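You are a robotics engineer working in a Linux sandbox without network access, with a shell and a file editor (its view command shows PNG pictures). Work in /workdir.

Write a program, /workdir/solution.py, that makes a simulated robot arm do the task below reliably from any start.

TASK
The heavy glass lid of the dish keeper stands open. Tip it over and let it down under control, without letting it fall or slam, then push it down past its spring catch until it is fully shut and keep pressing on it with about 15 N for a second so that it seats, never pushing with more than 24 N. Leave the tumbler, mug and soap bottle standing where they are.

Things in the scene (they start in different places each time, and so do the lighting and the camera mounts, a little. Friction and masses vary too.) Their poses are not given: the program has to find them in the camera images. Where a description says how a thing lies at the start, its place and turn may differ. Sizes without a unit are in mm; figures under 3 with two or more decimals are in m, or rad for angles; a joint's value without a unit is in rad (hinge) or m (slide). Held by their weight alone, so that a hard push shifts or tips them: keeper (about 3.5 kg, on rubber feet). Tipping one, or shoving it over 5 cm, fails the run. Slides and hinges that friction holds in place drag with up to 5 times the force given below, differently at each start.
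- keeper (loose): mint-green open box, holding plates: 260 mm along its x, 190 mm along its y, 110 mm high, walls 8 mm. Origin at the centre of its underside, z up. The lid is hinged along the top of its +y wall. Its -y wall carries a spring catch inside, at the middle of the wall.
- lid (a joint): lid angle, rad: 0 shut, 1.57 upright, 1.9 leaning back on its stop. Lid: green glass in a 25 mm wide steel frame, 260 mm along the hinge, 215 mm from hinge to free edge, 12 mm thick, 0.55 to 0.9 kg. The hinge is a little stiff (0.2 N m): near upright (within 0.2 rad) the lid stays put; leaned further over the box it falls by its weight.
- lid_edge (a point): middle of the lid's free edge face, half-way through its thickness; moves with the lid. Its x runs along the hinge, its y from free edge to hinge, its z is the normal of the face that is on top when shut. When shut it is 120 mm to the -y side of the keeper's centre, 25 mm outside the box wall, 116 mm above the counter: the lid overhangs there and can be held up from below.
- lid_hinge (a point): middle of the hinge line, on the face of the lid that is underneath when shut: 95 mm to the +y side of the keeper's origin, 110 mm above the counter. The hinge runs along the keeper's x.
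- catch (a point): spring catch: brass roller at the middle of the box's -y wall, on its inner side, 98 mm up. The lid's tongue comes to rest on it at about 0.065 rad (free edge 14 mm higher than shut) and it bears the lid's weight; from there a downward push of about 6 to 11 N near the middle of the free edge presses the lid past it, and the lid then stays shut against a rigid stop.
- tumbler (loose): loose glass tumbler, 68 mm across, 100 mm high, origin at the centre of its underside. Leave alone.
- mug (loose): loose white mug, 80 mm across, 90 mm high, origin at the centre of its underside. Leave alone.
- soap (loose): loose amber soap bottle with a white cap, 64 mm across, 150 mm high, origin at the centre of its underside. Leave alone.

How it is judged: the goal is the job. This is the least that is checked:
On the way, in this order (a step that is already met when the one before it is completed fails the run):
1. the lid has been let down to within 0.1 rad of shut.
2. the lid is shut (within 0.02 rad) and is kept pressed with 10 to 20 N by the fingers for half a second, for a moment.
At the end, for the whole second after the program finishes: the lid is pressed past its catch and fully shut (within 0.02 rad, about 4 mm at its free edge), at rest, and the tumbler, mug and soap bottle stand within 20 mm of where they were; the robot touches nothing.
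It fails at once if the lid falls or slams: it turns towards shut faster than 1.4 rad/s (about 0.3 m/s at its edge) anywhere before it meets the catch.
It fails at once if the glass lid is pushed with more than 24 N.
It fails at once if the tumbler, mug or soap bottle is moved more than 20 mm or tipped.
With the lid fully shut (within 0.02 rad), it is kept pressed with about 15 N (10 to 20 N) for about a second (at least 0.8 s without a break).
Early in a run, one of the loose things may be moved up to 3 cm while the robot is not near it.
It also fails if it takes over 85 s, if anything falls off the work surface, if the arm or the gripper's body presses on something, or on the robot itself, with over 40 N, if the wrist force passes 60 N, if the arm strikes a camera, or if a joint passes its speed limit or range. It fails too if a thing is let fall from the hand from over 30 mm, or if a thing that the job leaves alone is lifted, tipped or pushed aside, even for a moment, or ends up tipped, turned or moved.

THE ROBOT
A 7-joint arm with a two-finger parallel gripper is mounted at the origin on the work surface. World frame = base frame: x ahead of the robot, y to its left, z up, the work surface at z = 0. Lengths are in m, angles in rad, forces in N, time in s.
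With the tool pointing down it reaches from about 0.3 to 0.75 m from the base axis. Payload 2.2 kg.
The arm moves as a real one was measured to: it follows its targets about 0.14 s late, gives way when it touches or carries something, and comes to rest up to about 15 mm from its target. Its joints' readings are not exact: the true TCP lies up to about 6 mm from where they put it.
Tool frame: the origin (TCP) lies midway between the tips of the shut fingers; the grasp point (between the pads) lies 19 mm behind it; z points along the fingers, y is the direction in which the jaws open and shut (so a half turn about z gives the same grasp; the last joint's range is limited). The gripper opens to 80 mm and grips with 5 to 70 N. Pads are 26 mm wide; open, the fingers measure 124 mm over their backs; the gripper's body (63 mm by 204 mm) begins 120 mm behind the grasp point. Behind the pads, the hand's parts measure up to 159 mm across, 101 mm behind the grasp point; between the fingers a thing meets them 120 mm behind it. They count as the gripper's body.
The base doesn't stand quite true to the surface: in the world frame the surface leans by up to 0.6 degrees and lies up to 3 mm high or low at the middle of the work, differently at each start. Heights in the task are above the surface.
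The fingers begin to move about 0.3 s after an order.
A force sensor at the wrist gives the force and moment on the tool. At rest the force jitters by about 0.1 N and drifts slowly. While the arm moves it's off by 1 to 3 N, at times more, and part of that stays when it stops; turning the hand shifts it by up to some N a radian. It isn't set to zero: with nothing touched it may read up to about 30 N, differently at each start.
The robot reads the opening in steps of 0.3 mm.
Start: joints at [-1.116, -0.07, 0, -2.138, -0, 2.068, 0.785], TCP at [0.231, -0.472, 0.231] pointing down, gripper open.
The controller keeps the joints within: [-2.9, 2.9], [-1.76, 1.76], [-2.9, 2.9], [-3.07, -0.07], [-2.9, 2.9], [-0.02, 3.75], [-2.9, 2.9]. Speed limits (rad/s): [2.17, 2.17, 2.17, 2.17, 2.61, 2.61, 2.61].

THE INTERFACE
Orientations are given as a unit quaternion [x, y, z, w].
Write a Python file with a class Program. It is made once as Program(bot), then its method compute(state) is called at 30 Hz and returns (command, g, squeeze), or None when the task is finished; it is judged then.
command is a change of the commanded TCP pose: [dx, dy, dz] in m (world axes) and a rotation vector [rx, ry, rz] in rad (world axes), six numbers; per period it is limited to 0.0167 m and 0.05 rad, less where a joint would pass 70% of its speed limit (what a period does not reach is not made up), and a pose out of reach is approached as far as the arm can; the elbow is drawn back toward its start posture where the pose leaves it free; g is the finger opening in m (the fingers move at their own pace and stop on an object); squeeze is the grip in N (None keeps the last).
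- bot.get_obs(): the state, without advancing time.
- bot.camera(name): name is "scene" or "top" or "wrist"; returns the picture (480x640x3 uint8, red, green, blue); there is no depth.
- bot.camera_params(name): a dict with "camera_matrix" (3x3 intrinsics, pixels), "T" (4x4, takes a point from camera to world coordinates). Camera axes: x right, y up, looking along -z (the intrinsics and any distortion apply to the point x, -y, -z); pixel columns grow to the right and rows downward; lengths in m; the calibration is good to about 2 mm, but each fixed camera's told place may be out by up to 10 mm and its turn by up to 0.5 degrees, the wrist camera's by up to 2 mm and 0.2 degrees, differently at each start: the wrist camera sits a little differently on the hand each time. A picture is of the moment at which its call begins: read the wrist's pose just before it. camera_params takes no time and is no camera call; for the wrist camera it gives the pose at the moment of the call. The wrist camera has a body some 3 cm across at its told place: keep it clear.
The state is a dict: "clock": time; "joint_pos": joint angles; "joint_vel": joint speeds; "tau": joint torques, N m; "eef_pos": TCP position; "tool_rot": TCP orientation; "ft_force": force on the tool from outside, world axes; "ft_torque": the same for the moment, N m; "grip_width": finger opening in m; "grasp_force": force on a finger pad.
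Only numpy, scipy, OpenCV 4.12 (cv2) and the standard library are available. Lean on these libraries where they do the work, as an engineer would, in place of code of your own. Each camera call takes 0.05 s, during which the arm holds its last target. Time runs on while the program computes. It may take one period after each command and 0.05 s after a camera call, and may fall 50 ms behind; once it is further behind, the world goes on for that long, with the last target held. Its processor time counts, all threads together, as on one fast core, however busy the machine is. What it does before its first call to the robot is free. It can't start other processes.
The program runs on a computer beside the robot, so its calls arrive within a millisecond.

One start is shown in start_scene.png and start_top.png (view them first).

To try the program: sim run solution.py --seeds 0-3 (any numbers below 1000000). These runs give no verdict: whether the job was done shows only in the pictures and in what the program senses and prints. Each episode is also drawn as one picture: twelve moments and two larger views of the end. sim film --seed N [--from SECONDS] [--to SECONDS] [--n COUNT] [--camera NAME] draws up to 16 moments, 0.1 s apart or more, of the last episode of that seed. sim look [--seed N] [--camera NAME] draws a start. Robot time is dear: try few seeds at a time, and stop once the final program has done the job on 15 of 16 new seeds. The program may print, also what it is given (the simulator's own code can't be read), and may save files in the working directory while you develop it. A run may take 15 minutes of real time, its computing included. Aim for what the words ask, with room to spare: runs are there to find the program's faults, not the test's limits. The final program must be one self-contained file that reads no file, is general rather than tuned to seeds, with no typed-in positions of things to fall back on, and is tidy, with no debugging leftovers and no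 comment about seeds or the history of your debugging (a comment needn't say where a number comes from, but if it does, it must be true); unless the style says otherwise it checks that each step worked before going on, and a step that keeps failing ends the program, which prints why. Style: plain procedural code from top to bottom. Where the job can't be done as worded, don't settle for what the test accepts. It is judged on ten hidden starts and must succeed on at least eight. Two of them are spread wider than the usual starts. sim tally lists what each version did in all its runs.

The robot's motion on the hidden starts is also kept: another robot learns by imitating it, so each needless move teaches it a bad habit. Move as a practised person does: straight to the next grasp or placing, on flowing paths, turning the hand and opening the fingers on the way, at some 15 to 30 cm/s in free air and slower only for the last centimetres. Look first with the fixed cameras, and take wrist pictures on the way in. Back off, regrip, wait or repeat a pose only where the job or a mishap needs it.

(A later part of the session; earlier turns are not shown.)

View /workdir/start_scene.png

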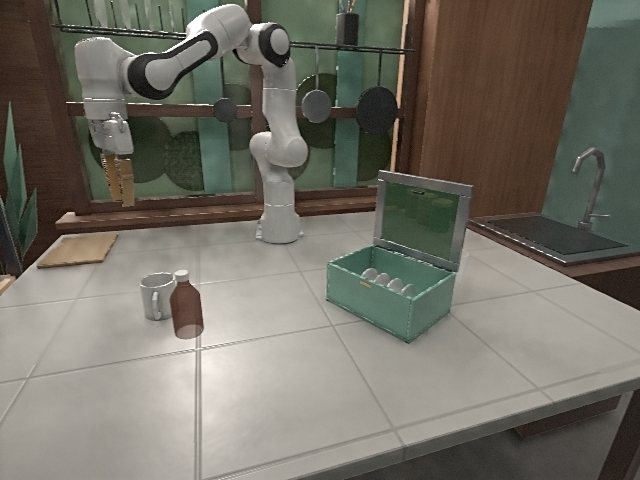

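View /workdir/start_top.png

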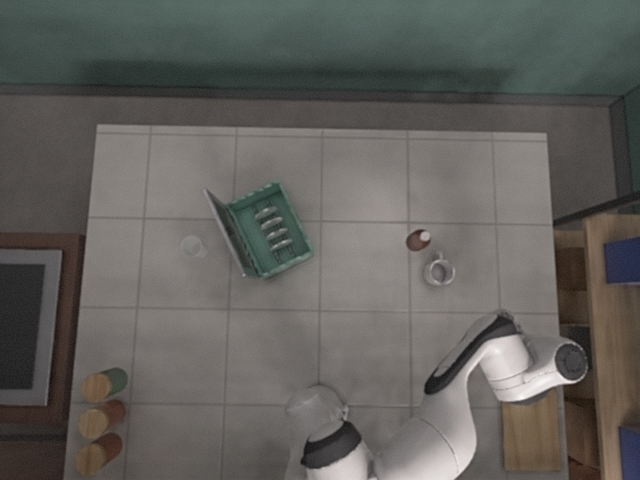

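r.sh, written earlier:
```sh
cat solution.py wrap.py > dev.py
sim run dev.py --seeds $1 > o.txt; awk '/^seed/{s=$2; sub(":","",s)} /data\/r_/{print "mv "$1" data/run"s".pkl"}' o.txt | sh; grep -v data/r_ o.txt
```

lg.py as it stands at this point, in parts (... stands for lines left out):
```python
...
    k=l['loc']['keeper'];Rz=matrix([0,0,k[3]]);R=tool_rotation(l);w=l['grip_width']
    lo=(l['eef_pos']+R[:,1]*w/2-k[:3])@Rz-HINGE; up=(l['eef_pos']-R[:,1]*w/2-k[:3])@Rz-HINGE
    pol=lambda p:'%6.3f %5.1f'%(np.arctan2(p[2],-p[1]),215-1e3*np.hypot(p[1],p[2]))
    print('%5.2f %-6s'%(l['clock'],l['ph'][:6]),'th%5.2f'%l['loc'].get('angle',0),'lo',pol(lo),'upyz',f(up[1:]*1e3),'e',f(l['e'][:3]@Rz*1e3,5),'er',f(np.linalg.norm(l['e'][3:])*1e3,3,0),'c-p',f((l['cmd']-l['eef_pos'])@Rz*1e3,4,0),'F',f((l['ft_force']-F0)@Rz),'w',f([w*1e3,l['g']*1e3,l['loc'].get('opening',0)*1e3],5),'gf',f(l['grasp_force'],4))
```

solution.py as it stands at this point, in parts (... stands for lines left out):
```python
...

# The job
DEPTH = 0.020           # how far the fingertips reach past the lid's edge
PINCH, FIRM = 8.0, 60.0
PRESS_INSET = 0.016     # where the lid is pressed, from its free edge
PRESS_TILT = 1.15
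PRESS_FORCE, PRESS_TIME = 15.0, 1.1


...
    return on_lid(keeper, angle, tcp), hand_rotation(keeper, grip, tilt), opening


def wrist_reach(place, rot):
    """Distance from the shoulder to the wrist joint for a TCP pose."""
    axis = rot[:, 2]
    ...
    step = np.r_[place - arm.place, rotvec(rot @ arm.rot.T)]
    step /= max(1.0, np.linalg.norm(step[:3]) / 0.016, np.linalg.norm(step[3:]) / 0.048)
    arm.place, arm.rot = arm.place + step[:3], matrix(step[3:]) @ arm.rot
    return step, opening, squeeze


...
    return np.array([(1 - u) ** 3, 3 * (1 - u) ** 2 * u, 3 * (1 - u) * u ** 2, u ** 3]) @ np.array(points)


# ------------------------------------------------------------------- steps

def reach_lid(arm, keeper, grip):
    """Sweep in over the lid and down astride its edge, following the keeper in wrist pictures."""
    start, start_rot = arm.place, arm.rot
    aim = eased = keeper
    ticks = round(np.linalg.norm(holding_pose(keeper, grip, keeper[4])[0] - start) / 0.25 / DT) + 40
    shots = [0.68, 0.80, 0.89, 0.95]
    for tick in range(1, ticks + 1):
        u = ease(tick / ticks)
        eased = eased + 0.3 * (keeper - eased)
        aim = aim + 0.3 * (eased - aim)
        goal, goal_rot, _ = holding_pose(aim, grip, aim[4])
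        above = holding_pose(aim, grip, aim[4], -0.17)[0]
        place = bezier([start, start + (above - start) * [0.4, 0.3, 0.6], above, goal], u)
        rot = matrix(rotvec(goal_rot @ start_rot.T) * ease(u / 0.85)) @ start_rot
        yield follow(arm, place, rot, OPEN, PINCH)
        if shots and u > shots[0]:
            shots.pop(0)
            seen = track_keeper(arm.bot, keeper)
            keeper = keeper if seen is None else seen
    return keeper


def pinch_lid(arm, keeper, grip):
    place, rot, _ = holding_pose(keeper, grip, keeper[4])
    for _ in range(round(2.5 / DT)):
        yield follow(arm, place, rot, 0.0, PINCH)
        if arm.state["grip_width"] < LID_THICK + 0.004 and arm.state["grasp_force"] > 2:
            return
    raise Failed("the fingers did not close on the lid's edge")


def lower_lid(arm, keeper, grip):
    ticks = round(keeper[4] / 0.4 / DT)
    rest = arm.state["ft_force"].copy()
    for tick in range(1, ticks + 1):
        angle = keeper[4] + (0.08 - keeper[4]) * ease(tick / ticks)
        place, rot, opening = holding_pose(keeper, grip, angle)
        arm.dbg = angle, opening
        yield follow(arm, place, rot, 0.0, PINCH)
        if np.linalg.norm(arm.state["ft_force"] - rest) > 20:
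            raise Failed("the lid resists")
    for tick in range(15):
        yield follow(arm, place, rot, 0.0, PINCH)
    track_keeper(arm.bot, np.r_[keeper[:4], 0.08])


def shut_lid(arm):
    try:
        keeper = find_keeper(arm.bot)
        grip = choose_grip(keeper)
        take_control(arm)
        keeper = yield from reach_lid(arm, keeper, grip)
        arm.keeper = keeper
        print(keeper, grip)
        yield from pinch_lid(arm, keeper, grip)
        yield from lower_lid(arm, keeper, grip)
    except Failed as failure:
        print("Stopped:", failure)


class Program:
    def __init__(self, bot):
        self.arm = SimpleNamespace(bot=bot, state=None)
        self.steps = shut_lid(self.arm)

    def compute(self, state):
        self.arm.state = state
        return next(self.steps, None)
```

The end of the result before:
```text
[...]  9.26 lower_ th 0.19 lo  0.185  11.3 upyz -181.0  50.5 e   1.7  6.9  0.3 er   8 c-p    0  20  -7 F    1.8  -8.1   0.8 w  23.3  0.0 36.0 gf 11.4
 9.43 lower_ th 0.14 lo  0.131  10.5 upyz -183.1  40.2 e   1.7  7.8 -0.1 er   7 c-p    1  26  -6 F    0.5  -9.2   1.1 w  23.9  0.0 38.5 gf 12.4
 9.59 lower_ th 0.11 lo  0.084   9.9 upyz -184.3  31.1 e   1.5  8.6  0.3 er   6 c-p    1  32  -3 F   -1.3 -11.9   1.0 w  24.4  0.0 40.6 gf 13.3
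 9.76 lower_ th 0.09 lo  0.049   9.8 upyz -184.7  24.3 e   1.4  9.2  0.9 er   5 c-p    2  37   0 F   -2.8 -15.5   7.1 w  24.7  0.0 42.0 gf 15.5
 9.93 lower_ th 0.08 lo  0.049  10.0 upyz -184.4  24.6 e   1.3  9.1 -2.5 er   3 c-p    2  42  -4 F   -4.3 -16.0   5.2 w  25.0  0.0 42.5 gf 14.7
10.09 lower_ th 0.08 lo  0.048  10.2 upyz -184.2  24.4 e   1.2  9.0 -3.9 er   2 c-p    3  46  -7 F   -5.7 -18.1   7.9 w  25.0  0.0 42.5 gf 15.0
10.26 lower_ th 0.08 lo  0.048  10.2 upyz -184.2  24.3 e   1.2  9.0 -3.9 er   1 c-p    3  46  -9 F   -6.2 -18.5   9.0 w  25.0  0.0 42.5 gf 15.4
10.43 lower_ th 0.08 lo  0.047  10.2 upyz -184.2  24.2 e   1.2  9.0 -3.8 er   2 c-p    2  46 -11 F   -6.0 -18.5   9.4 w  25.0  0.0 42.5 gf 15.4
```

View /workdir/pics/film_29_3.png

```bash
cd /workdir; python3 -c "
import pickle,cv2,numpy as np
cv2.imwrite('m.png',np.hstack([pickle.load(open(f'data/run{s}.pkl','rb'))[1][-1][2][...,::-1] for s in (3,4)]))"
```

View /workdir/m.png

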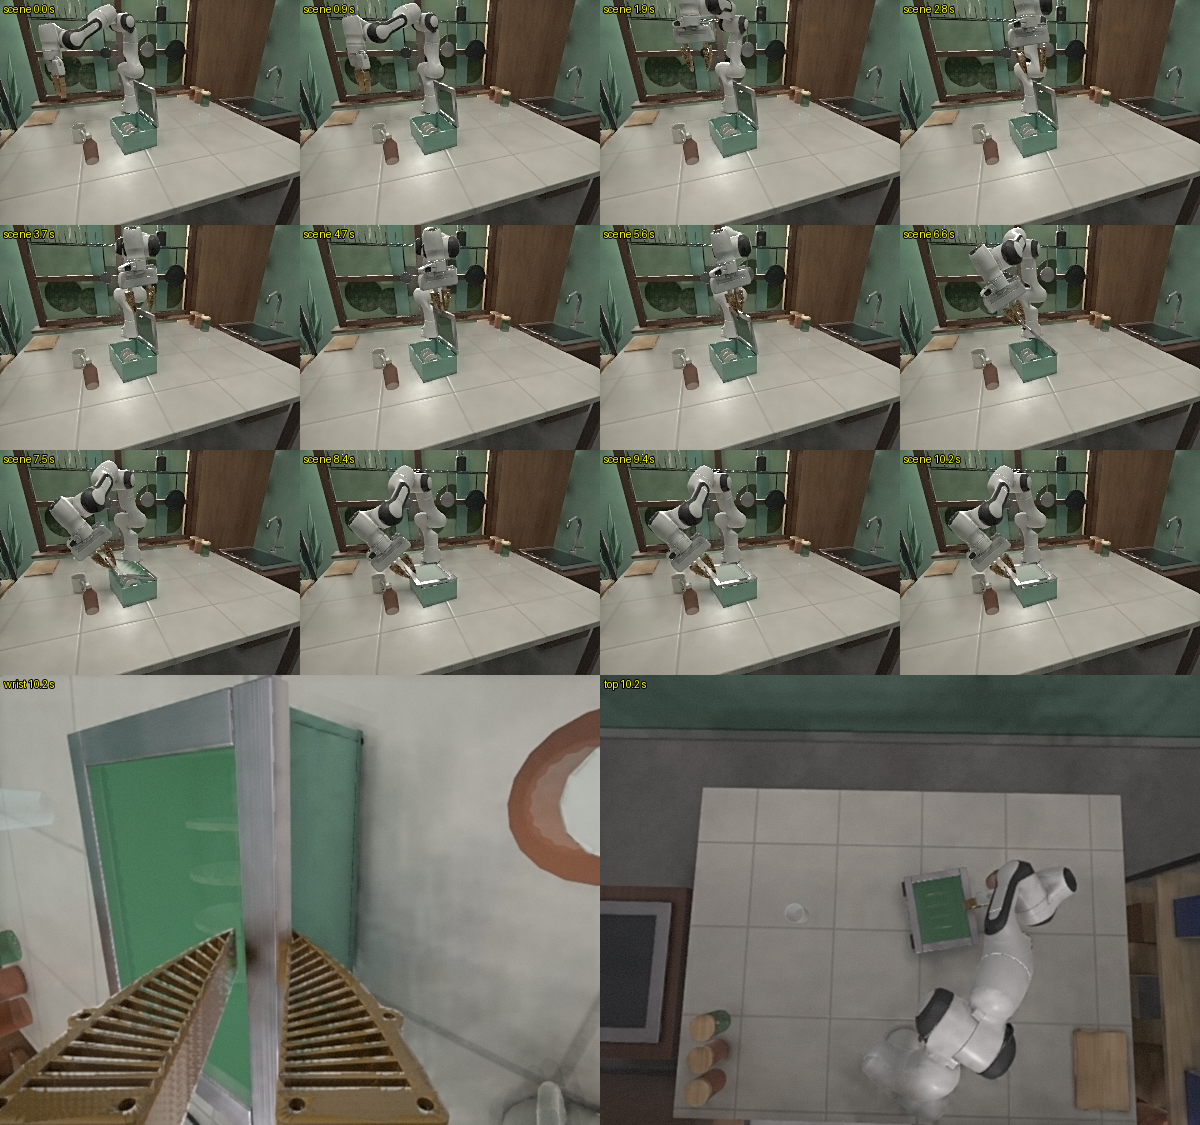

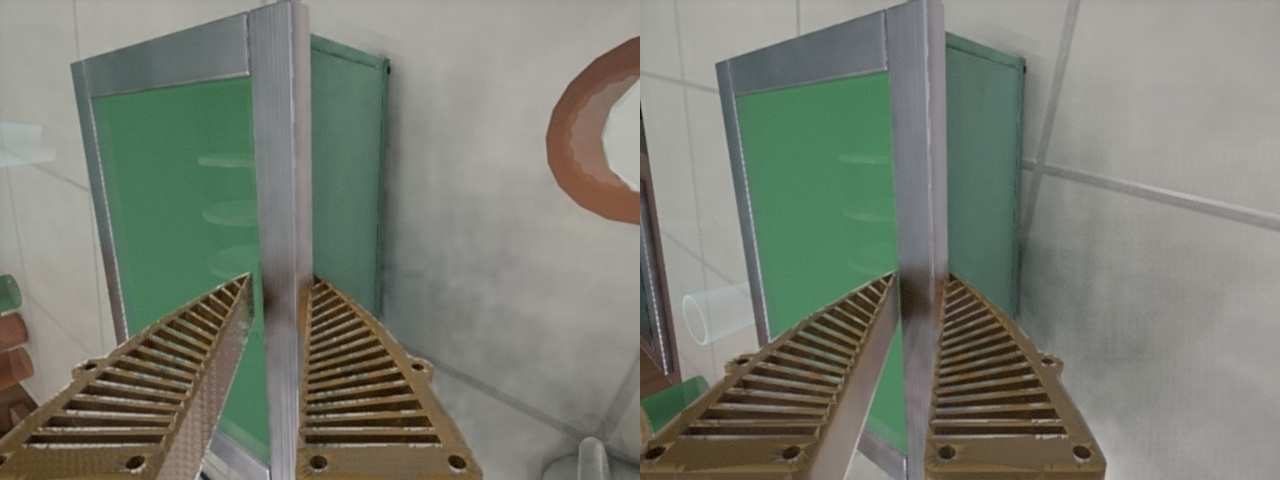

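```bash
cd /workdir; python3 - <<'E'
s=open('solution.py').read()
s=s[:s.index('# ------------------------------------------------------------------- steps')]+'''# ------------------------------------------------------------------- steps

def reach_lid(arm, keeper, grip):
    """Sweep in over the lid and down astride its edge, following the keeper in wrist pictures.

    Gives the keeper as last seen, and whether the way was free.
    """
    start, start_rot = arm.place - arm.trim[:3], matrix(-arm.trim[3:]) @ arm.rot
    ticks = round(np.linalg.norm(holding_pose(keeper, grip, keeper[4])[0] - start) / 0.24 / DT) + 42
    shots = [0.70, 0.81, 0.89, 0.95]
    aim = eased = keeper
    seen, opening = None, OPEN
    for tick in range(1, ticks + 1):
        u = ease(tick / ticks)
        eased = eased + 0.3 * (keeper - eased)
        aim = aim + 0.3 * (eased - aim)
        goal, goal_rot, _ = holding_pose(aim, grip, aim[4])
        above = holding_pose(aim, grip, aim[4], depth=-0.17)[0]
        place = bezier([start, start + (above - start) * [0.4, 0.3, 0.6], above, goal], u)
        rot = matrix(rotvec(goal_rot @ start_rot.T) * ease(u / 0.85)) @ start_rot
        if not shots and seen is not None and np.linalg.norm(keeper[:3] - aim[:3]) < 0.004:
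            opening = 0.0
        yield follow(arm, place, rot, opening, PINCH)
        if len(shots) > 1:
            free = arm.state["ft_force"]
        elif np.linalg.norm(arm.state["ft_force"] - free) > 8:
            return keeper, False
        if shots and u > shots[0]:
            shots.pop(0)
            seen = track_keeper(arm.bot, keeper)
            keeper = keeper if seen is None else seen
    return keeper, True


def pinch_lid(arm, keeper, grip):
    """Close the fingers on the edge. Gives the keeper as last seen, and whether the lid is held."""
    place, rot, _ = holding_pose(keeper, grip, keeper[4])
    seen = track_keeper(arm.bot, keeper)
    if seen is None:
        return keeper, False
    goal = holding_pose(seen, grip, seen[4])[0]
    for tick in range(round(1.8 / DT)):
        yield follow(arm, place + (goal - place) * ease(tick * DT / 0.5), rot, 0.0, PINCH)
        width = arm.state["grip_width"]
        if tick * DT > 0.3 and arm.state["grasp_force"] > 2 and abs(width - LID_THICK) < 0.004:
            return seen, True
    return seen, False


def take_lid(arm, keeper, grip):
    for _ in range(3):
        keeper, worked = yield from reach_lid(arm, keeper, grip)
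        if worked:
            keeper, worked = yield from pinch_lid(arm, keeper, grip)
        if worked:
            return keeper
        print("Missed the lid's edge.")
        yield from back_off(arm, -0.08 * arm.rot[:, 2], OPEN, 1.2)
    raise Failed("could not take hold of the lid's edge")


def lower_lid(arm, keeper, grip):
    """Lead the lid round its hinge and set it down on the catch.

    The pinch lasts while the lid passes its point of balance. After that the jaws
    leave a little play: enough not to bind, too little for the lid to gather speed.
    """
    duration = keeper[4] / LOWER_SPEED
    free = arm.state["ft_force"]

    def angle_at(time):
        return keeper[4] + (CATCH_ANGLE - 0.005 - keeper[4]) * ease(time / duration)

    def play_at(angle):
        return np.interp(angle, [0.2, 0.9, 1.2], [0.005, 0.002, -0.003])

    for time in np.arange(DT, duration, DT):
        angle, soon = angle_at(time), angle_at(time + FINGER_LAG - LAG)
        place, rot, _ = holding_pose(keeper, grip, angle, play=max(0.0, play_at(angle)))
        opening = holding_pose(keeper, grip, soon, play=play_at(soon))[2]
        yield follow(arm, place, rot, opening, PINCH)
        if np.linalg.norm(arm.state["ft_force"] - free) > 20:
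            raise Failed("the lid resists being lowered")
    return place, rot, opening


def move_to_press(arm, keeper, grip, start, start_rot, opening):
    """Draw the lower finger out from under the lid and bring the upper tip over the frame."""
    goal_rot = hand_rotation(keeper, grip, PRESS_TILT)
    tip = on_lid(keeper, CATCH_ANGLE, [grip.along, PRESS_INSET - LID_LENGTH, LID_THICK + 0.010])
    goal = tip - fingertip(np.zeros(3), goal_rot, opening)
    for time in np.arange(DT, 0.85, DT):
        u = ease(time / 0.7)
        place = start + (goal - start) * [u, u, ease(time / 0.5)]
        yield follow(arm, place, matrix(rotvec(goal_rot @ start_rot.T) * u) @ start_rot, opening, FIRM)


def see_lid(arm, keeper, angle):
    """The keeper from a wrist picture, with its lid expected near `angle`."""
    for _ in range(3):
        seen = track_keeper(arm.bot, np.r_[keeper[:4], angle])
        if seen is not None:
            return seen
        yield command(arm, arm.place, arm.rot, arm.opening, FIRM)
    raise Failed("cannot make out the lid in the wrist picture")


def press_lid(arm, keeper, opening):
    """Push the lid past its catch and seat it. Gives whether the seating force was held."""
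    readings = []
    for _ in range(3):
        yield command(arm, arm.place, arm.rot, opening, FIRM)
        readings.append(arm.state["ft_force"])
    free = np.mean(readings, axis=0)
    shut_height = keeper[2] + BOX_HEIGHT + LID_THICK
    target, held = PRESS_FORCE, 0.0
    for _ in range(round(7.0 / DT)):
        force = arm.state["ft_force"] - free
        gap = fingertip(arm.state["eef_pos"], tool_rotation(arm.state), arm.state["grip_width"])[2] - shut_height
        shut = gap < 0.005
        if gap < -0.025:
            return False
        if shut:
            target = PRESS_FORCE
        elif force[2] > target - 2:     # a stubborn catch
            target = min(target + 4 * DT, PRESS_LIMIT)
        held = held + DT if shut and abs(force[2] - PRESS_FORCE) < 2.5 else 0.0
        if held >= PRESS_TIME:
            return True
        sideways = 0.003 * (force[:2] - np.clip(force[:2], -1.0, 1.0))
        speed = np.r_[sideways, np.clip(0.006 * (force[2] - target), -0.04, 0.1)]
        yield command(arm, arm.place + speed * DT, arm.rot, opening, FIRM)
    return False


def back_off(arm, offset, opening, duration):
    start = arm.place
    for time in np.arange(DT, duration + LAG, DT):
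        yield command(arm, start + offset * ease(time / duration), arm.rot, opening, PINCH)
    arm.wanted = []


def shut_lid(arm):
    keeper = find_keeper(arm.bot)
    if keeper is None:
        keeper = find_keeper(arm.bot)
    if keeper is None:
        raise Failed("cannot find the keeper in the fixed cameras' pictures")
    grip = choose_grip(keeper)
    take_control(arm)

    keeper = yield from take_lid(arm, keeper, grip)
    place, rot, opening = yield from lower_lid(arm, keeper, grip)

    for _ in range(3):
        yield from move_to_press(arm, keeper, grip, place, rot, opening)
        keeper = yield from see_lid(arm, keeper, CATCH_ANGLE)
        if keeper[4] > 0.15:
            raise Failed("the lid is not down on its catch")
        seated = yield from press_lid(arm, keeper, opening)
        yield from back_off(arm, np.array([0.0, 0.0, 0.09]), opening, 0.8)
        keeper = yield from see_lid(arm, keeper, CATCH_ANGLE / 2)
        if seated and keeper[4] < CATCH_ANGLE / 2:
            print("The lid is shut and seated.")
            return
        print(f"The lid is not seated: it stands at {keeper[4]:.3f} rad.")
        place, rot = arm.place - arm.trim[:3], matrix(-arm.trim[3:]) @ arm.rot
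    raise Failed("the lid will not stay shut")


class Program:
    def __init__(self, bot):
        self.arm = SimpleNamespace(bot=bot, state=None)
        self.steps = shut_lid(self.arm)

    def compute(self, state):
        self.arm.state = state
        try:
            return next(self.steps, None)
        except Failed as failure:
            print("Stopped:", failure)
            return None
'''
s=s.replace('''def wrist_reach(''','''def fingertip(place, rot, opening):
    """Lowest corner of the upper finger's tip."""
    return place - rot[:, 1] * opening / 2 - rot[:, 0] * PAD_HALF * np.sign(rot[2, 0])


def wrist_reach(''')
s=s.replace("PRESS_FORCE, PRESS_TIME = 15.0, 1.1","PRESS_FORCE, PRESS_LIMIT, PRESS_TIME = 15.0, 19.0, 1.0").replace("PINCH, FIRM = 8.0, 60.0","LOWER_SPEED = 0.4       # rad/s, on average\nPINCH, FIRM = 8.0, 40.0")
s=s.replace("    return step, opening, squeeze","    arm.opening = opening\n    return step, opening, squeeze")
s=s.replace('''    return place - rot[:, 1] * opening / 2 - rot[:, 0] * PAD_HALF * np.sign(rot[2, 0])''','''    return place - rot[:, 1] * opening / 2 - [0, 0, PAD_HALF * abs(rot[2, 0])]''').replace("Lowest corner of the upper finger's tip.","Middle of the upper finger's tip, at the height of its lower corner.")
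open('solution.py','w').write(s)
E
sed -i "s/,'gf',f(l\['grasp_force'\],4))/,'gf',f(l['grasp_force'],4),'gap',f(l['loc'].get('gap',0)*1e3,5),f(l['loc'].get('force',[0,0,0]),5))/" lg.py
sh r.sh 3-4; python3 lg.py 3 3.3 4;python3 lg.py 4 8.5 3
```

```text
seed 3: ran (14.21 s, 0.12 s of it while the program computed)
  peaks (forces smoothed over 0.04 s; joint_speed as a share of its limit): {'wrist_N': 18.4, 'joint_speed': 0.19}
  printed:
    trk 2.51 (array([ 0.478, -0.101, -0.003,  0.171,  1.446]), 68, 75) 
    trk 2.86 (array([ 0.478, -0.1  , -0.003,  0.173,  1.444]), 69, 81) 
    trk 3.17 (array([ 0.477, -0.101, -0.002,  0.173,  1.443]), 67, 79) 
    trk 3.46 (array([ 0.478, -0.101, -0.002,  0.17 ,  1.441]), 51, 77) 
    trk 3.98 (array([ 0.478, -0.101, -0.004,  0.174,  1.446]), 55, 76) 
    trk 8.93 (array([ 0.479, -0.101, -0.003,  0.172,  0.066]), 63, 64) 
    trk 12.91 (array([ 0.479, -0.101, -0.003,  0.173,  0.   ]), 50, 54) 
    The lid is shut and seated.
seed 4: ran (15.37 s, 0.12 s of it while the program computed)
  peaks (forces smoothed over 0.04 s; joint_speed as a share of its limit): {'wrist_N': 18.08, 'joint_speed': 0.3}
  printed:
    trk 3.27 (array([0.644, 0.099, 0.003, 0.163, 1.599]), 45, 45) 
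    trk 3.69 (array([ 0.643,  0.098, -0.002,  0.164,  1.613]), 77, 80) 
    trk 4.11 (array([ 0.643,  0.097, -0.002,  0.165,  1.614]), 75, 83) 
    trk 4.49 (array([ 0.643,  0.097, -0.001,  0.166,  1.615]), 71, 81) 
    trk 5.14 (array([0.644, 0.099, 0.002, 0.164, 1.607]), 64, 76) 
    trk 10.43 (array([ 0.643,  0.1  , -0.001,  0.171,  0.073]), 63, 65) 
    trk 14.07 (array([ 0.643,  0.1  , -0.001,  0.171,  0.01 ]), 55, 59) 
    The lid is shut and seated.
seed 3 drawn, picture: /workdir/pics/film_31_3.png
seed 4 drawn, picture: /workdir/pics/film_31_4.png
2 run
 3.31 reach_ th 0.00 lo  1.284 -34.8 upyz    8.9 249.5 e  -4.7  0.7 -6.4 er  21 c-p   -0  12 -22 F   -0.2  -0.5   1.0 w  80.1 80.0 80.0 gf  0.0 gap   0.0   0.0  0.0  0.0
 3.49 reach_ th 0.00 lo  1.285 -11.2 upyz   15.6 226.8 e  -4.4 -0.5 -2.2 er  16 c-p   -2   8 -11 F   -0.0  -0.2  -0.5 w  80.1  0.0  0.0 gf  0.0 gap   0.0   0.0  0.0  0.0
 3.62 reach_ th 0.00 lo  1.281   0.9 upyz   18.3 215.1 e  -2.2 -0.9  1.9 er  14 c-p    0   6  -6 F   -0.3  -0.5  -0.8 w  80.1  0.0  0.0 gf  0.0 gap   0.0   0.0  0.0  0.0
 3.76 reach_ th 0.00 lo  1.276   7.9 upyz   19.4 208.0 e  -1.9 -0.4  1.0 er  10 c-p   -1   6  -5 F    0.1   0.1  -0.1 w  80.1  0.0  0.0 gf  0.0 gap   0.0   0.0  0.0  0.0
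 3.89 reach_ th 0.00 lo  1.296  14.3 upyz   15.7 202.0 e  -1.7 -0.2 -0.7 er   7 c-p   -1   6  -4 F    0.0   0.0   0.0 w  70.7  0.0  0.0 gf  0.0 gap   0.0   0.0  0.0  0.0
 4.08 pinch_ th 0.00 lo  1.342  21.0 upyz    8.1 195.6 e  -0.9 -1.1  1.3 er   6 c-p   -0   3   3 F   -0.5  -0.1  -0.2 w  52.5  0.0  0.0 gf  0.0 gap   0.0   0.0  0.0  0.0
 4.21 pinch_ th 0.00 lo  1.377  21.7 upyz    2.0 194.7 e  -0.8 -1.7  1.8 er   6 c-p   -1   2   4 F   -0.1  -0.2  -0.0 w  39.5  0.0  0.0 gf  0.0 gap   0.0   0.0  0.0  0.0
 4.34 pinch_ th 0.00 lo  1.413  21.7 upyz   -4.5 194.3 e  -1.1 -1.7  0.9 er   8 c-p   -1   1   2 F   -0.4  -0.4  -0.0 w  26.1  0.0  0.0 gf  0.0 gap   0.0   0.0  0.0  0.0
 4.47 lower_ th 1.44 lo  1.448  19.4 upyz  -11.3 195.8 e  -1.3 -1.3 -0.2 er   8 c-p   -2   2   1 F    0.2  -3.6  -2.0 w  12.8  9.2  9.2 gf  2.3 gap   0.0   0.0  0.0  0.0
 4.61 lower_ th 1.43 lo  1.448  19.5 upyz  -12.6 195.5 e  -1.3 -0.2 -0.5 er  10 c-p   -3   1   1 F    0.2  -1.9  -0.5 w  11.4  9.3  9.3 gf  8.0 gap   0.0   0.0  0.0  0.0
 4.74 lower_ th 1.41 lo  1.447  19.4 upyz  -12.9 195.6 e  -1.2 -1.6 -0.8 er   8 c-p   -3  -4  -0 F    1.7   0.5  -1.1 w  11.4  9.4  9.4 gf  8.0 gap   0.0   0.0  0.0  0.0
 4.88 lower_ th 1.38 lo  1.445  19.5 upyz  -13.2 195.5 e  -1.0 -4.7 -1.1 er  10 c-p   -3 -14  -2 F    2.5   4.8   0.7 w  11.4  9.6  9.6 gf  8.0 gap   0.0   0.0  0.0  0.0
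 5.01 lower_ th 1.34 lo  1.429  19.6 upyz  -16.5 195.2 e  -1.0 -7.8 -1.6 er  19 c-p   -4 -23  -4 F    3.7   4.8   1.3 w  11.4  9.9  9.9 gf  8.0 gap   0.0   0.0  0.0  0.0
 5.14 lower_ th 1.30 lo  1.377  19.4 upyz  -26.5 194.0 e  -0.9 -6.4 -1.7 er  22 c-p   -4 -24  -5 F    4.5   4.2   1.7 w  11.4 10.3 10.3 gf  8.0 gap   0.0   0.0  0.0  0.0
 5.28 lower_ th 1.25 lo  1.318  19.3 upyz  -37.8 192.0 e  -0.9 -3.7 -1.6 er  16 c-p   -4 -22  -7 F    3.7   3.5   2.7 w  11.4 11.3 11.3 gf  8.1 gap   0.0   0.0  0.0  0.0
 5.41 lower_ th 1.19 lo  1.266  19.2 upyz  -47.8 189.7 e  -0.8 -3.2 -1.8 er   8 c-p   -4 -24  -9 F    2.8   3.2   4.3 w  11.4 13.0 13.0 gf  8.1 gap   0.0   0.0  0.0  0.0
 5.54 lower_ th 1.12 lo  1.211  19.0 upyz  -57.9 186.8 e  -0.7 -3.9 -2.4 er   5 c-p   -4 -28 -12 F    3.3   3.3   3.7 w  11.6 14.8 14.8 gf  8.2 gap   0.0   0.0  0.0  0.0
 5.67 lower_ th 1.06 lo  1.142  18.8 upyz  -70.3 182.3 e  -0.6 -3.4 -2.8 er   6 c-p   -4 -28 -15 F    3.6   2.8   5.1 w  11.9 16.9 16.9 gf  7.6 gap   0.0   0.0  0.0  0.0
 5.81 lower_ th 0.98 lo  1.054  17.9 upyz  -84.7 176.2 e  -0.4 -0.9 -2.5 er   8 c-p   -4 -24 -16 F    3.3   1.6   4.7 w  13.6 19.1 19.1 gf  3.4 gap   0.0   0.0  0.0  0.0
 5.94 lower_ th 0.91 lo  0.964  18.0 upyz  -98.1 167.7 e   0.6  1.7 -1.0 er   9 c-p   -2 -19 -15 F    2.5   1.3   3.5 w  15.3 20.6 20.6 gf  1.6 gap   0.0   0.0  0.0  0.0
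 6.08 lower_ th 0.83 lo  0.883  20.6 upyz -107.5 157.6 e   3.0  1.3  1.5 er  10 c-p    3 -19 -12 F    0.8   0.8   2.7 w  17.6 22.2 22.2 gf  1.2 gap   0.0   0.0  0.0  0.0
 6.21 lower_ th 0.76 lo  0.805  20.7 upyz -117.3 148.7 e   3.7  0.3  2.2 er  12 c-p    5 -20 -11 F   -0.4   0.3   2.9 w  19.3 24.0 24.0 gf  1.1 gap   0.0   0.0  0.0  0.0
 6.34 lower_ th 0.68 lo  0.729  19.3 upyz -127.4 140.3 e   3.6  0.2  0.9 er  10 c-p    7 -19 -14 F   -0.6   1.1   1.8 w  21.0 25.9 25.9 gf  1.0 gap   0.0   0.0  0.0  0.0
 6.47 lower_ th 0.61 lo  0.647  17.9 upyz -137.5 130.0 e   3.4  0.7  0.1 er   9 c-p    8 -17 -16 F   -1.1   0.1   2.4 w  22.7 28.0 28.0 gf  0.9 gap   0.0   0.0  0.0  0.0
 6.61 lower_ th 0.53 lo  0.560  16.5 upyz -147.2 118.0 e   3.2  2.1  0.5 er   9 c-p    9 -12 -15 F   -0.6  -0.0   2.9 w  24.4 30.3 30.3 gf  0.9 gap   0.0   0.0  0.0  0.0
 6.74 lower_ th 0.46 lo  0.477  15.2 upyz -155.0 105.6 e   2.7  3.3  1.1 er   8 c-p    9  -8 -14 F   -0.7  -0.6   2.2 w  26.4 32.7 32.7 gf  0.9 gap   0.0   0.0  0.0  0.0
 6.88 lower_ th 0.39 lo  0.404  15.3 upyz -159.4  94.1 e   2.0  2.8  1.0 er   7 c-p    8  -7 -14 F   -0.6  -0.8   1.7 w  28.7 35.2 35.2 gf  0.8 gap   0.0   0.0  0.0  0.0
 7.01 lower_ th 0.33 lo  0.340  15.9 upyz -161.9  83.6 e   1.4  1.1  0.1 er   9 c-p    8  -8 -15 F    0.1  -1.0   1.8 w  31.0 37.8 37.8 gf  0.8 gap   0.0   0.0  0.0  0.0
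 7.14 lower_ th 0.27 lo  0.273  14.9 upyz -165.2  72.6 e   1.0  0.9 -0.5 er   9 c-p    8  -6 -15 F    0.1  -0.8   1.2 w  33.2 40.4 40.4 gf  0.8 gap   0.0   0.0  0.0  0.0
 7.28 lower_ th 0.21 lo  0.205  13.8 upyz -167.6  61.2 e   0.7  1.6  0.2 er   6 c-p    8  -3 -13 F   -0.3  -1.0   1.2 w  35.8 42.8 42.8 gf  0.7 gap   0.0   0.0  0.0  0.0
 7.41 lower_ th 0.17 lo  0.145  13.5 upyz -168.0  51.0 e   0.6  1.5  0.9 er   5 c-p    8  -2 -10 F   -0.1  -0.9   0.8 w  38.3 44.9 44.9 gf  0.7 gap   0.0   0.0  0.0  0.0
 7.54 lower_ th 0.13 lo  0.095  13.2 upyz -167.4  42.8 e   0.2  1.1  1.0 er   5 c-p    7  -2  -8 F    0.0  -1.0   1.1 w  40.9 46.8 46.8 gf  0.6 gap   0.0   0.0  0.0  0.0
 7.67 lower_ th 0.10 lo  0.056  12.4 upyz -166.9  36.5 e  -0.5  1.0  0.4 er   4 c-p    6  -1  -7 F   -0.4  -1.0   1.5 w  43.5 48.1 48.1 gf  0.6 gap   0.0   0.0  0.0  0.0
 7.81 lower_ th 0.07 lo  0.025  11.3 upyz -166.7  31.5 e  -1.2  1.5 -0.1 er   3 c-p    4   1  -6 F   -0.8  -1.5   1.1 w  45.4 48.8 48.8 gf  0.6 gap   0.0   0.0  0.0  0.0
 7.94 lower_ th 0.06 lo  0.001  10.6 upyz -166.1  27.6 e  -1.9  1.9 -0.2 er   3 c-p    2   2  -4 F   -0.7  -0.9   1.3 w  47.1 48.9 48.9 gf  0.6 gap   0.0   0.0  0.0  0.0
 8.07 move_t th 0.00 lo -0.014  10.6 upyz -165.2  25.3 e  -2.7  1.8  0.0 er   5 c-p   -0   1  -1 F   -0.5  -1.1   1.0 w  48.3 48.9 48.9 gf  0.5 gap   0.0   0.0  0.0  0.0
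 8.21 move_t th 0.00 lo -0.020  10.3 upyz -165.0  24.5 e  -3.6  1.2  0.8 er   8 c-p   -3  -5   5 F   -1.5  -0.3   0.5 w  48.8 48.9 48.9 gf  0.5 gap   0.0   0.0  0.0  0.0
 8.34 move_t th 0.00 lo -0.020   6.4 upyz -168.4  23.6 e  -5.2 -1.0  4.6 er  23 c-p   -8 -13  15 F   -0.4   0.5   0.2 w  48.8 48.9 48.9 gf  0.5 gap   0.0   0.0  0.0  0.0
 8.47 move_t th 0.00 lo -0.000  -6.3 upyz -179.7  25.6 e  -5.9  0.3  7.9 er  28 c-p  -11 -10  21 F    0.2  -0.4  -0.6 w  48.8 48.9 48.9 gf  0.0 gap   0.0   0.0  0.0  0.0
 8.61 move_t th 0.00 lo  0.047 -20.2 upyz -191.8  33.9 e  -4.6  3.3  3.9 er  21 c-p  -11  -1  11 F    0.2  -0.7  -0.1 w  48.8 48.9 48.9 gf  0.0 gap   0.0   0.0  0.0  0.0
 8.74 move_t th 0.00 lo  0.082 -26.9 upyz -196.9  40.7 e  -2.7  2.4 -3.8 er  15 c-p   -8   3  -4 F   -0.3   0.1   0.7 w  48.8 48.9 48.9 gf  0.0 gap   0.0   0.0  0.0  0.0
 8.88 press_ th 0.00 lo  0.074 -26.7 upyz -196.4  37.8 e  -1.3  0.1 -5.4 er  12 c-p   -6   1  -6 F   -0.5  -0.1   0.4 w  48.8 48.9 48.9 gf  0.0 gap   0.0   0.0  0.0  0.0
 9.06 press_ th 0.00 lo  0.052 -24.6 upyz -194.7  32.2 e  -1.3  0.1 -5.4 er  12 c-p   -4  -1  -3 F   -0.1   0.2  -0.5 w  48.8 48.9 48.9 gf  0.0 gap  20.2  -0.4  0.3 -0.0
 9.19 press_ th 0.00 lo  0.045 -24.6 upyz -194.7  30.6 e  -1.3  0.1 -5.4 er  12 c-p   -3  -1  -6 F   -0.2  -0.4   0.1 w  48.8 48.9 48.9 gf  0.0 gap  18.5  -0.4 -0.2  0.6
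 9.32 press_ th 0.00 lo  0.033 -24.4 upyz -194.6  27.6 e  -1.3  0.1 -5.4 er  12 c-p   -3  -1  -9 F   -0.5  -0.4   0.0 w  48.8 48.9 48.9 gf  0.0 gap  15.6  -0.7 -0.3  0.5
 9.46 press_ th 0.00 lo  0.018 -24.1 upyz -194.3  23.9 e  -1.3  0.1 -5.4 er  12 c-p   -3  -1 -11 F   -0.9  -1.2   6.1 w  48.8 48.9 48.9 gf  3.5 gap  11.9  -1.0 -1.2  6.6
 9.59 press_ th 0.00 lo  0.018 -24.2 upyz -194.4  23.9 e  -1.3  0.1 -5.4 er  12 c-p   -3  -1 -16 F   -1.3  -0.9   6.9 w  48.8 48.9 48.9 gf  3.4 gap  11.8  -1.4 -1.0  7.4
 9.72 press_ th 0.00 lo  0.016 -24.2 upyz -194.4  23.5 e  -1.3  0.1 -5.4 er  12 c-p   -3  -1 -20 F   -1.4  -1.0   9.4 w  48.8 48.9 48.9 gf  4.6 gap  11.4  -1.5 -1.0  9.8
 9.86 press_ th 0.00 lo  0.015 -24.2 upyz -194.4  23.1 e  -1.3  0.1 -5.4 er  12 c-p   -3  -1 -23 F   -1.9  -1.0  11.4 w  48.8 48.9 48.9 gf  5.7 gap  11.1  -2.0 -1.2 11.8
 9.99 press_ th 0.00 lo  0.014 -24.2 upyz -194.5  22.9 e  -1.3  0.1 -5.4 er  12 c-p   -4  -1 -25 F   -1.9  -1.1  12.7 w  48.8 48.9 48.9 gf  6.4 gap  10.9  -2.0 -1.3 13.2
10.12 press_ th 0.00 lo  0.014 -24.3 upyz -194.5  22.8 e  -1.3  0.1 -5.4 er  12 c-p   -4  -1 -26 F   -1.7  -1.0  13.7 w  48.8 48.9 48.9 gf  6.8 gap  10.7  -1.8 -1.1 14.2
10.26 press_ th 0.00 lo  0.013 -24.3 upyz -194.5  22.7 e  -1.3  0.1 -5.4 er  12 c-p   -4  -1 -27 F   -1.8  -1.3  14.2 w  48.8 48.9 48.9 gf  6.9 gap  10.6  -1.9 -1.5 14.7
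10.39 press_ th 0.00 lo  0.008 -24.4 upyz -194.6  21.5 e  -1.3  0.1 -5.4 er  12 c-p   -5  -1 -29 F   -1.3  -0.7  10.3 w  48.8 48.9 48.9 gf  4.9 gap   9.4  -1.5 -0.7 10.7
10.53 press_ th 0.00 lo -0.033 -25.2 upyz -195.2  11.2 e  -1.3  0.1 -5.4 er  12 c-p   -4  -1 -23 F   -0.9  -2.2  11.2 w  48.8 48.9 48.9 gf  7.1 gap  -0.9  -0.8 -2.2 11.7
10.66 press_ th 0.00 lo -0.045 -23.4 upyz -193.3   8.8 e  -1.3  0.1 -5.4 er  12 c-p   -5  -3 -21 F   -1.7  -0.2  12.4 w  48.8 48.9 48.9 gf 17.8 gap  -3.2  -2.0 -0.3 12.9
10.79 press_ th 0.00 lo -0.045 -23.3 upyz -193.3   8.8 e  -1.3  0.1 -5.4 er  12 c-p   -5  -3 -23 F   -1.5  -0.2  11.6 w  48.8 48.9 48.9 gf 17.5 gap  -3.2  -1.8 -0.3 12.1
10.93 press_ th 0.00 lo -0.045 -23.3 upyz -193.3   8.8 e  -1.3  0.1 -5.4 er  12 c-p   -5  -3 -25 F   -1.1  -0.5  12.3 w  48.8 48.9 48.9 gf 17.6 gap  -3.2  -1.3 -0.6 12.7
11.06 press_ th 0.00 lo -0.045 -23.3 upyz -193.3   8.7 e  -1.3  0.1 -5.4 er  12 c-p   -5  -3 -26 F   -1.2  -0.5  13.2 w  48.8 48.9 48.9 gf 17.8 gap  -3.3  -1.4 -0.6 13.7
11.19 press_ th 0.00 lo -0.045 -23.3 upyz -193.3   8.7 e  -1.3  0.1 -5.4 er  12 c-p   -6  -3 -27 F   -1.0  -0.4  13.8 w  48.8 48.9 48.9 gf 18.0 gap  -3.3  -1.2 -0.4 14.3
11.32 press_ th 0.00 lo -0.046 -23.3 upyz -193.3   8.7 e  -1.3  0.1 -5.4 er  12 c-p   -6  -3 -28 F   -1.2  -0.7  13.8 w  48.8 48.9 48.9 gf 18.1 gap  -3.4  -1.4 -0.8 14.3
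11.46 press_ th 0.00 lo -0.046 -23.3 upyz -193.3   8.7 e  -1.3  0.1 -5.4 er  12 c-p   -6  -2 -28 F   -1.2  -0.8  14.1 w  48.8 48.9 48.9 gf 18.2 gap  -3.4  -1.4 -0.8 14.6
11.59 press_ th 0.00 lo -0.046 -23.3 upyz -193.3   8.7 e  -1.3  0.1 -5.4 er  12 c-p   -6  -2 -28 F   -1.3  -0.7  14.3 w  48.8 48.9 48.9 gf 18.2 gap  -3.4  -1.5 -0.8 14.8
11.72 press_ th 0.00 lo -0.046 -23.3 upyz -193.3   8.7 e  -1.3  0.1 -5.4 er  12 c-p   -6  -2 -28 F   -1.3  -0.7  14.6 w  48.8 48.9 48.9 gf 18.3 gap  -3.4  -1.4 -0.7 15.1
11.86 press_ th 0.00 lo -0.046 -23.3 upyz -193.3   8.7 e  -1.3  0.1 -5.4 er  12 c-p   -6  -2 -28 F   -1.3  -0.7  14.4 w  48.8 48.9 48.9 gf 18.3 gap  -3.4  -1.4 -0.8 14.9
11.99 back_o th 0.00 lo -0.046 -23.3 upyz -193.3   8.7 e  -1.3  0.1 -5.4 er  12 c-p   -6  -2 -24 F   -1.2  -0.6  14.3 w  48.8 48.9 48.9 gf 18.2 gap   0.0   0.0  0.0  0.0
12.12 back_o th 0.00 lo -0.046 -23.2 upyz -193.3   8.7 e  -1.3  0.1 -5.4 er  12 c-p   -6  -2 -10 F   -1.6  -0.6  13.2 w  48.8 48.9 48.9 gf 18.0 gap   0.0   0.0  0.0  0.0
12.26 back_o th 0.00 lo -0.044 -23.2 upyz -193.3   9.2 e  -1.3  0.1 -5.4 er  12 c-p   -7  -2  11 F   -0.2   0.1   4.7 w  48.8 48.9 48.9 gf 15.6 gap   0.0   0.0  0.0  0.0
12.39 back_o th 0.00 lo -0.034 -22.4 upyz -192.5  11.4 e  -1.3  0.1 -5.4 er  12 c-p   -6  -3  30 F    0.3   1.0  -1.0 w  48.8 48.9 48.9 gf  0.1 gap   0.0   0.0  0.0  0.0
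12.53 back_o th 0.00 lo  0.017 -22.0 upyz -192.2  23.6 e  -1.3  0.1 -5.4 er  12 c-p   -6  -4  37 F   -0.1  -0.3  -0.7 w  48.8 48.9 48.9 gf  0.0 gap   0.0   0.0  0.0  0.0
12.66 back_o th 0.00 lo  0.103 -24.1 upyz -193.1  44.1 e  -1.3  0.1 -5.4 er  12 c-p   -6  -3  26 F   -0.3  -0.3   0.3 w  48.8 48.9 48.9 gf  0.0 gap   0.0   0.0  0.0  0.0
12.79 back_o th 0.00 lo  0.172 -27.2 upyz -193.8  60.8 e  -1.3  0.1 -5.4 er  12 c-p   -6  -2   9 F   -0.1  -0.1   1.2 w  48.8 48.9 48.9 gf  0.0 gap   0.0   0.0  0.0  0.0
 8.57 lower_ th 0.28 lo  0.276  14.7 upyz -165.4  73.0 e   3.1  1.6  0.5 er   9 c-p   16   5  -4 F   -3.3  -3.3  -1.0 w  32.9 39.8 39.8 gf  1.4 gap   0.0   0.0  0.0  0.0
 8.68 lower_ th 0.24 lo  0.225  14.3 upyz -166.8  64.4 e   2.6  1.7  1.4 er   8 c-p   16   7  -1 F   -2.5  -3.4  -0.9 w  34.9 41.6 41.6 gf  1.5 gap   0.0   0.0  0.0  0.0
 8.78 lower_ th 0.20 lo  0.181  14.0 upyz -167.6  56.9 e   2.2  1.6  1.8 er   7 c-p   16   8   1 F   -2.6  -3.1  -0.8 w  36.6 43.2 43.2 gf  1.6 gap   0.0   0.0  0.0  0.0
 8.88 lower_ th 0.17 lo  0.143  13.6 upyz -167.7  50.8 e   1.7  1.4  1.5 er   6 c-p   15   8   1 F   -2.8  -3.1  -0.9 w  38.6 44.8 44.8 gf  1.6 gap   0.0   0.0  0.0  0.0
 8.97 lower_ th 0.14 lo  0.110  13.3 upyz -167.4  45.3 e   0.9  1.0  0.8 er   5 c-p   14   8   1 F   -2.3  -3.0  -1.3 w  40.3 46.1 46.1 gf  1.6 gap   0.0   0.0  0.0  0.0
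 9.07 lower_ th 0.11 lo  0.080  13.0 upyz -167.0  40.3 e   0.1  0.8  0.2 er   4 c-p   13   9   1 F   -2.8  -3.2  -0.9 w  42.0 47.3 47.3 gf  1.6 gap   0.0   0.0  0.0  0.0
 9.18 lower_ th 0.09 lo  0.051  12.7 upyz -166.4  35.7 e  -0.6  0.7  0.1 er   3 c-p   11   9   3 F   -3.4  -2.7  -1.0 w  43.7 48.2 48.2 gf  1.6 gap   0.0   0.0  0.0  0.0
 9.28 lower_ th 0.08 lo  0.026  12.4 upyz -165.8  31.4 e  -1.1  0.7  0.3 er   3 c-p   10   9   4 F   -2.7  -3.3  -1.6 w  45.2 48.7 48.7 gf  1.5 gap   0.0   0.0  0.0  0.0
 9.38 lower_ th 0.07 lo  0.005  12.1 upyz -165.0  28.2 e  -1.8  0.6  0.5 er   4 c-p    8   9   6 F   -2.8  -2.8  -1.4 w  46.6 48.9 48.9 gf  1.6 gap   0.0   0.0  0.0  0.0
 9.47 lower_ th 0.06 lo -0.003  12.7 upyz -163.6  27.3 e  -3.3  0.0 -0.2 er   5 c-p    5   8   6 F   -1.3  -2.4   0.3 w  47.7 48.9 48.9 gf  0.9 gap   0.0   0.0  0.0  0.0
 9.57 move_t th 0.00 lo -0.004  13.0 upyz -162.8  27.4 e  -4.4 -0.6 -1.6 er   7 c-p    2   6   5 F   -1.7  -2.6   0.5 w  48.3 48.9 48.9 gf  0.9 gap   0.0   0.0  0.0  0.0
 9.68 move_t th 0.00 lo -0.005  12.9 upyz -162.5  27.5 e  -4.6 -0.8 -2.2 er   9 c-p    0   1   7 F   -1.2  -1.8   0.4 w  48.8 48.9 48.9 gf  0.6 gap   0.0   0.0  0.0  0.0
 9.78 move_t th 0.00 lo -0.005  12.4 upyz -162.9  27.5 e  -5.6 -2.6 -0.9 er  19 c-p   -4  -7  12 F   -0.8  -0.6  -0.1 w  48.8 48.9 48.9 gf  0.3 gap   0.0   0.0  0.0  0.0
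 9.88 move_t th 0.00 lo -0.002   8.4 upyz -166.5  27.4 e  -7.1 -5.0  2.3 er  34 c-p   -8 -14  18 F   -0.5  -0.0  -0.1 w  48.8 48.9 48.9 gf  0.0 gap   0.0   0.0  0.0  0.0
 9.97 move_t th 0.00 lo  0.018  -1.0 upyz -174.8  30.0 e  -7.2 -4.5  3.9 er  40 c-p  -10 -14  20 F   -0.2  -0.8   0.0 w  48.8 48.9 48.9 gf  0.0 gap   0.0   0.0  0.0  0.0
10.07 move_t th 0.00 lo  0.054 -11.3 upyz -183.5  36.2 e  -6.8 -2.9  1.2 er  36 c-p  -11 -10  11 F   -0.5  -0.8   0.5 w  48.8 48.9 48.9 gf  0.0 gap   0.0   0.0  0.0  0.0
10.18 move_t th 0.00 lo  0.085 -18.9 upyz -189.6  42.0 e  -6.1 -2.5 -4.2 er  27 c-p  -12  -7  -1 F   -0.0  -0.5   1.6 w  48.8 48.9 48.9 gf  0.0 gap   0.0   0.0  0.0  0.0
10.28 move_t th 0.00 lo  0.095 -22.6 upyz -192.3  43.4 e  -4.9 -3.5 -7.5 er  19 c-p  -11  -6  -8 F   -0.4   0.0   1.5 w  48.8 48.9 48.9 gf  0.0 gap   0.0   0.0  0.0  0.0
10.38 press_ th 0.00 lo  0.094 -25.2 upyz -194.7  42.7 e  -3.7 -4.2 -7.0 er  15 c-p   -9  -7  -5 F   -0.4   0.2   0.6 w  48.8 48.9 48.9 gf  0.0 gap   0.0   0.0  0.0  0.0
10.53 press_ th 0.00 lo  0.069 -27.1 upyz -197.0  36.6 e  -3.7 -4.2 -7.0 er  15 c-p   -5  -4  -1 F   -0.5  -0.2  -0.1 w  48.8 48.9 48.9 gf  0.0 gap  24.6  -0.1  0.1 -0.3
10.62 press_ th 0.00 lo  0.062 -28.3 upyz -198.2  35.0 e  -3.7 -4.2 -7.0 er  15 c-p   -4  -3  -3 F   -0.2  -0.5   0.5 w  48.8 48.9 48.9 gf  0.0 gap  23.0   0.3 -0.2  0.3
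10.72 press_ th 0.00 lo  0.056 -28.6 upyz -198.6  33.5 e  -3.7 -4.2 -7.0 er  15 c-p   -4  -3  -6 F   -0.4  -0.2   0.4 w  48.8 48.9 48.9 gf  0.0 gap  21.5   0.1  0.1  0.2
10.82 press_ th 0.00 lo  0.047 -28.6 upyz -198.7  31.2 e  -3.7 -4.2 -7.0 er  15 c-p   -3  -2  -7 F   -0.1  -0.5   0.5 w  48.8 48.9 48.9 gf  0.0 gap  19.2   0.4 -0.1  0.3
10.93 press_ th 0.00 lo  0.034 -28.6 upyz -198.8  28.2 e  -3.7 -4.2 -7.0 er  15 c-p   -2  -2  -8 F    0.2  -0.2   1.5 w  48.8 48.9 48.9 gf  0.9 gap  16.1   0.5  0.2  1.4
11.03 press_ th 0.00 lo  0.031 -28.7 upyz -198.9  27.2 e  -3.7 -4.2 -7.0 er  15 c-p   -2  -2 -12 F   -0.4   0.1   6.5 w  48.8 48.9 48.9 gf  2.8 gap  15.2  -0.0  0.4  6.3
11.12 press_ th 0.00 lo  0.030 -28.7 upyz -198.9  27.2 e  -3.7 -4.2 -7.0 er  15 c-p   -2  -2 -15 F   -0.7  -0.0   6.9 w  48.8 48.9 48.9 gf  3.1 gap  15.1  -0.3  0.2  6.8
11.22 press_ th 0.00 lo  0.029 -28.8 upyz -199.0  26.8 e  -3.7 -4.2 -7.0 er  15 c-p   -2  -2 -19 F   -1.1   0.0   9.0 w  48.8 48.9 48.9 gf  4.1 gap  14.8  -0.7  0.2  8.9
11.32 press_ th 0.00 lo  0.028 -28.8 upyz -199.0  26.5 e  -3.7 -4.2 -7.0 er  15 c-p   -2  -2 -22 F   -1.5  -0.2  10.7 w  48.8 48.9 48.9 gf  5.1 gap  14.5  -1.1 -0.1 10.5
11.43 press_ th 0.00 lo  0.026 -28.8 upyz -199.0  26.1 e  -3.7 -4.2 -7.0 er  15 c-p   -3  -2 -24 F   -1.5  -0.1  10.7 w  48.8 48.9 48.9 gf  4.8 gap  14.1  -1.1 -0.0 10.6
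11.53 press_ th 0.00 lo  0.016 -29.0 upyz -199.3  23.5 e  -3.7 -4.2 -7.0 er  15 c-p   -2  -2 -25 F   -0.4  -0.2   3.5 w  48.8 48.9 48.9 gf  1.1 gap  11.5  -0.0  0.1  3.4
11.62 press_ th 0.00 lo -0.023 -29.9 upyz -200.1  13.9 e  -3.7 -4.2 -7.0 er  15 c-p   -2  -1 -18 F   -0.9  -1.8  14.9 w  48.8 48.9 48.9 gf  9.6 gap   1.9  -0.2 -1.6 14.8
11.72 press_ th 0.00 lo -0.020 -29.9 upyz -200.1  14.7 e  -3.7 -4.2 -7.0 er  15 c-p   -3  -1 -19 F   -2.2  -0.5   8.6 w  48.8 48.9 48.9 gf  3.3 gap   2.7  -1.7 -0.6  8.4
11.82 press_ th 0.00 lo -0.021 -29.7 upyz -199.9  14.4 e  -3.7 -4.2 -7.0 er  15 c-p   -3  -1 -21 F   -1.5  -1.6  10.8 w  48.8 48.9 48.9 gf  4.9 gap   2.4  -0.8 -1.5 10.6
11.93 press_ th 0.00 lo -0.021 -29.7 upyz -199.9  14.4 e  -3.7 -4.2 -7.0 er  15 c-p   -3  -2 -24 F   -1.7  -1.7  11.4 w  48.8 48.9 48.9 gf  5.3 gap   2.4  -1.0 -1.6 11.3
12.03 press_ th 0.00 lo -0.022 -29.8 upyz -200.0  14.2 e  -3.7 -4.2 -7.0 er  15 c-p   -3  -2 -25 F   -1.8  -1.7  12.3 w  48.8 48.9 48.9 gf  6.0 gap   2.2  -1.1 -1.6 12.2
12.12 press_ th 0.00 lo -0.022 -29.8 upyz -200.0  14.1 e  -3.7 -4.2 -7.0 er  15 c-p   -3  -2 -27 F   -1.9  -1.5  13.2 w  48.8 48.9 48.9 gf  6.4 gap   2.1  -1.3 -1.4 13.0
12.22 press_ th 0.00 lo -0.022 -29.8 upyz -200.0  14.1 e  -3.7 -4.2 -7.0 er  15 c-p   -3  -2 -28 F   -2.0  -1.5  13.7 w  48.8 48.9 48.9 gf  6.7 gap   2.0  -1.4 -1.5 13.6
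12.32 press_ th 0.00 lo -0.023 -29.8 upyz -200.0  14.0 e  -3.7 -4.2 -7.0 er  15 c-p   -3  -2 -28 F   -2.0  -1.5  14.4 w  48.8 48.9 48.9 gf  6.9 gap   2.0  -1.3 -1.5 14.3
12.43 press_ th 0.00 lo -0.023 -29.8 upyz -200.0  14.0 e  -3.7 -4.2 -7.0 er  15 c-p   -3  -2 -28 F   -2.1  -1.3  14.5 w  48.8 48.9 48.9 gf  7.0 gap   2.0  -1.5 -1.3 14.4
12.53 press_ th 0.00 lo -0.023 -29.8 upyz -200.0  13.9 e  -3.7 -4.2 -7.0 er  15 c-p   -3  -2 -29 F   -2.0  -1.5  14.9 w  48.8 48.9 48.9 gf  7.2 gap   1.9  -1.4 -1.5 14.8
12.62 press_ th 0.00 lo -0.023 -29.8 upyz -200.0  13.9 e  -3.7 -4.2 -7.0 er  15 c-p   -3  -2 -29 F   -2.2  -1.4  15.1 w  48.8 48.9 48.9 gf  7.2 gap   1.9  -1.5 -1.4 14.9
12.72 press_ th 0.00 lo -0.023 -29.9 upyz -200.0  13.9 e  -3.7 -4.2 -7.0 er  15 c-p   -4  -2 -29 F   -2.1  -1.3  15.2 w  48.8 48.9 48.9 gf  7.3 gap   1.9  -1.4 -1.2 15.0
12.82 press_ th 0.00 lo -0.023 -29.9 upyz -200.0  13.9 e  -3.7 -4.2 -7.0 er  15 c-p   -4  -3 -29 F   -2.1  -1.3  15.1 w  48.8 48.9 48.9 gf  7.3 gap   1.9  -1.4 -1.3 15.0
12.93 press_ th 0.00 lo -0.023 -29.9 upyz -200.1  13.9 e  -3.7 -4.2 -7.0 er  15 c-p   -4  -3 -29 F   -2.2  -1.1  15.2 w  48.8 48.9 48.9 gf  7.3 gap   1.9  -1.6 -1.2 15.1
13.03 press_ th 0.00 lo -0.023 -29.9 upyz -200.1  13.9 e  -3.7 -4.2 -7.0 er  15 c-p   -4  -3 -29 F   -2.0  -1.2  15.4 w  48.8 48.9 48.9 gf  7.3 gap   1.9  -1.4 -1.2 15.2
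13.12 back_o th 0.00 lo -0.023 -29.9 upyz -200.1  13.9 e  -3.7 -4.2 -7.0 er  15 c-p   -4  -3 -27 F   -1.9  -1.3  15.2 w  48.8 48.9 48.9 gf  7.3 gap   0.0   0.0  0.0  0.0
13.22 back_o th 0.00 lo -0.023 -29.9 upyz -200.1  13.9 e  -3.7 -4.2 -7.0 er  15 c-p   -4  -3 -19 F   -2.1  -1.4  14.8 w  48.8 48.9 48.9 gf  7.1 gap   0.0   0.0  0.0  0.0
13.32 back_o th 0.00 lo -0.022 -29.8 upyz -200.0  14.2 e  -3.7 -4.2 -7.0 er  15 c-p   -4  -3  -6 F   -2.3  -1.0  13.0 w  48.8 48.9 48.9 gf  6.2 gap   0.0   0.0  0.0  0.0
13.43 back_o th 0.00 lo -0.018 -29.8 upyz -200.0  15.1 e  -3.7 -4.2 -7.0 er  15 c-p   -4  -3  10 F   -1.4  -0.2   5.6 w  48.8 48.9 48.9 gf  2.6 gap   0.0   0.0  0.0  0.0
13.53 back_o th 0.00 lo -0.012 -29.9 upyz -200.1  16.4 e  -3.7 -4.2 -7.0 er  15 c-p   -4  -3  25 F   -0.3  -0.3  -0.0 w  48.8 48.9 48.9 gf  0.0 gap   0.0   0.0  0.0  0.0
13.62 back_o th 0.00 lo  0.009 -29.6 upyz -199.7  21.6 e  -3.7 -4.2 -7.0 er  15 c-p   -4  -3  35 F   -0.3   0.5  -1.2 w  48.8 48.9 48.9 gf  0.0 gap   0.0   0.0  0.0  0.0
13.72 back_o th 0.00 lo  0.058 -29.5 upyz -199.3  33.6 e  -3.7 -4.2 -7.0 er  15 c-p   -4  -3  35 F   -0.1  -0.4  -0.1 w  48.8 48.9 48.9 gf  0.0 gap   0.0   0.0  0.0  0.0
13.82 back_o th 0.00 lo  0.121 -30.7 upyz -199.1  49.1 e  -3.7 -4.2 -7.0 er  15 c-p   -5  -3  26 F    0.2  -0.6   0.7 w  48.8 48.9 48.9 gf  0.0 gap   0.0   0.0  0.0  0.0
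13.93 back_o th 0.00 lo  0.176 -32.9 upyz -199.2  62.7 e  -3.7 -4.2 -7.0 er  15 c-p   -5  -3  12 F    0.0  -0.3   1.4 w  48.8 48.9 48.9 gf  0.0 gap   0.0   0.0  0.0  0.0
```

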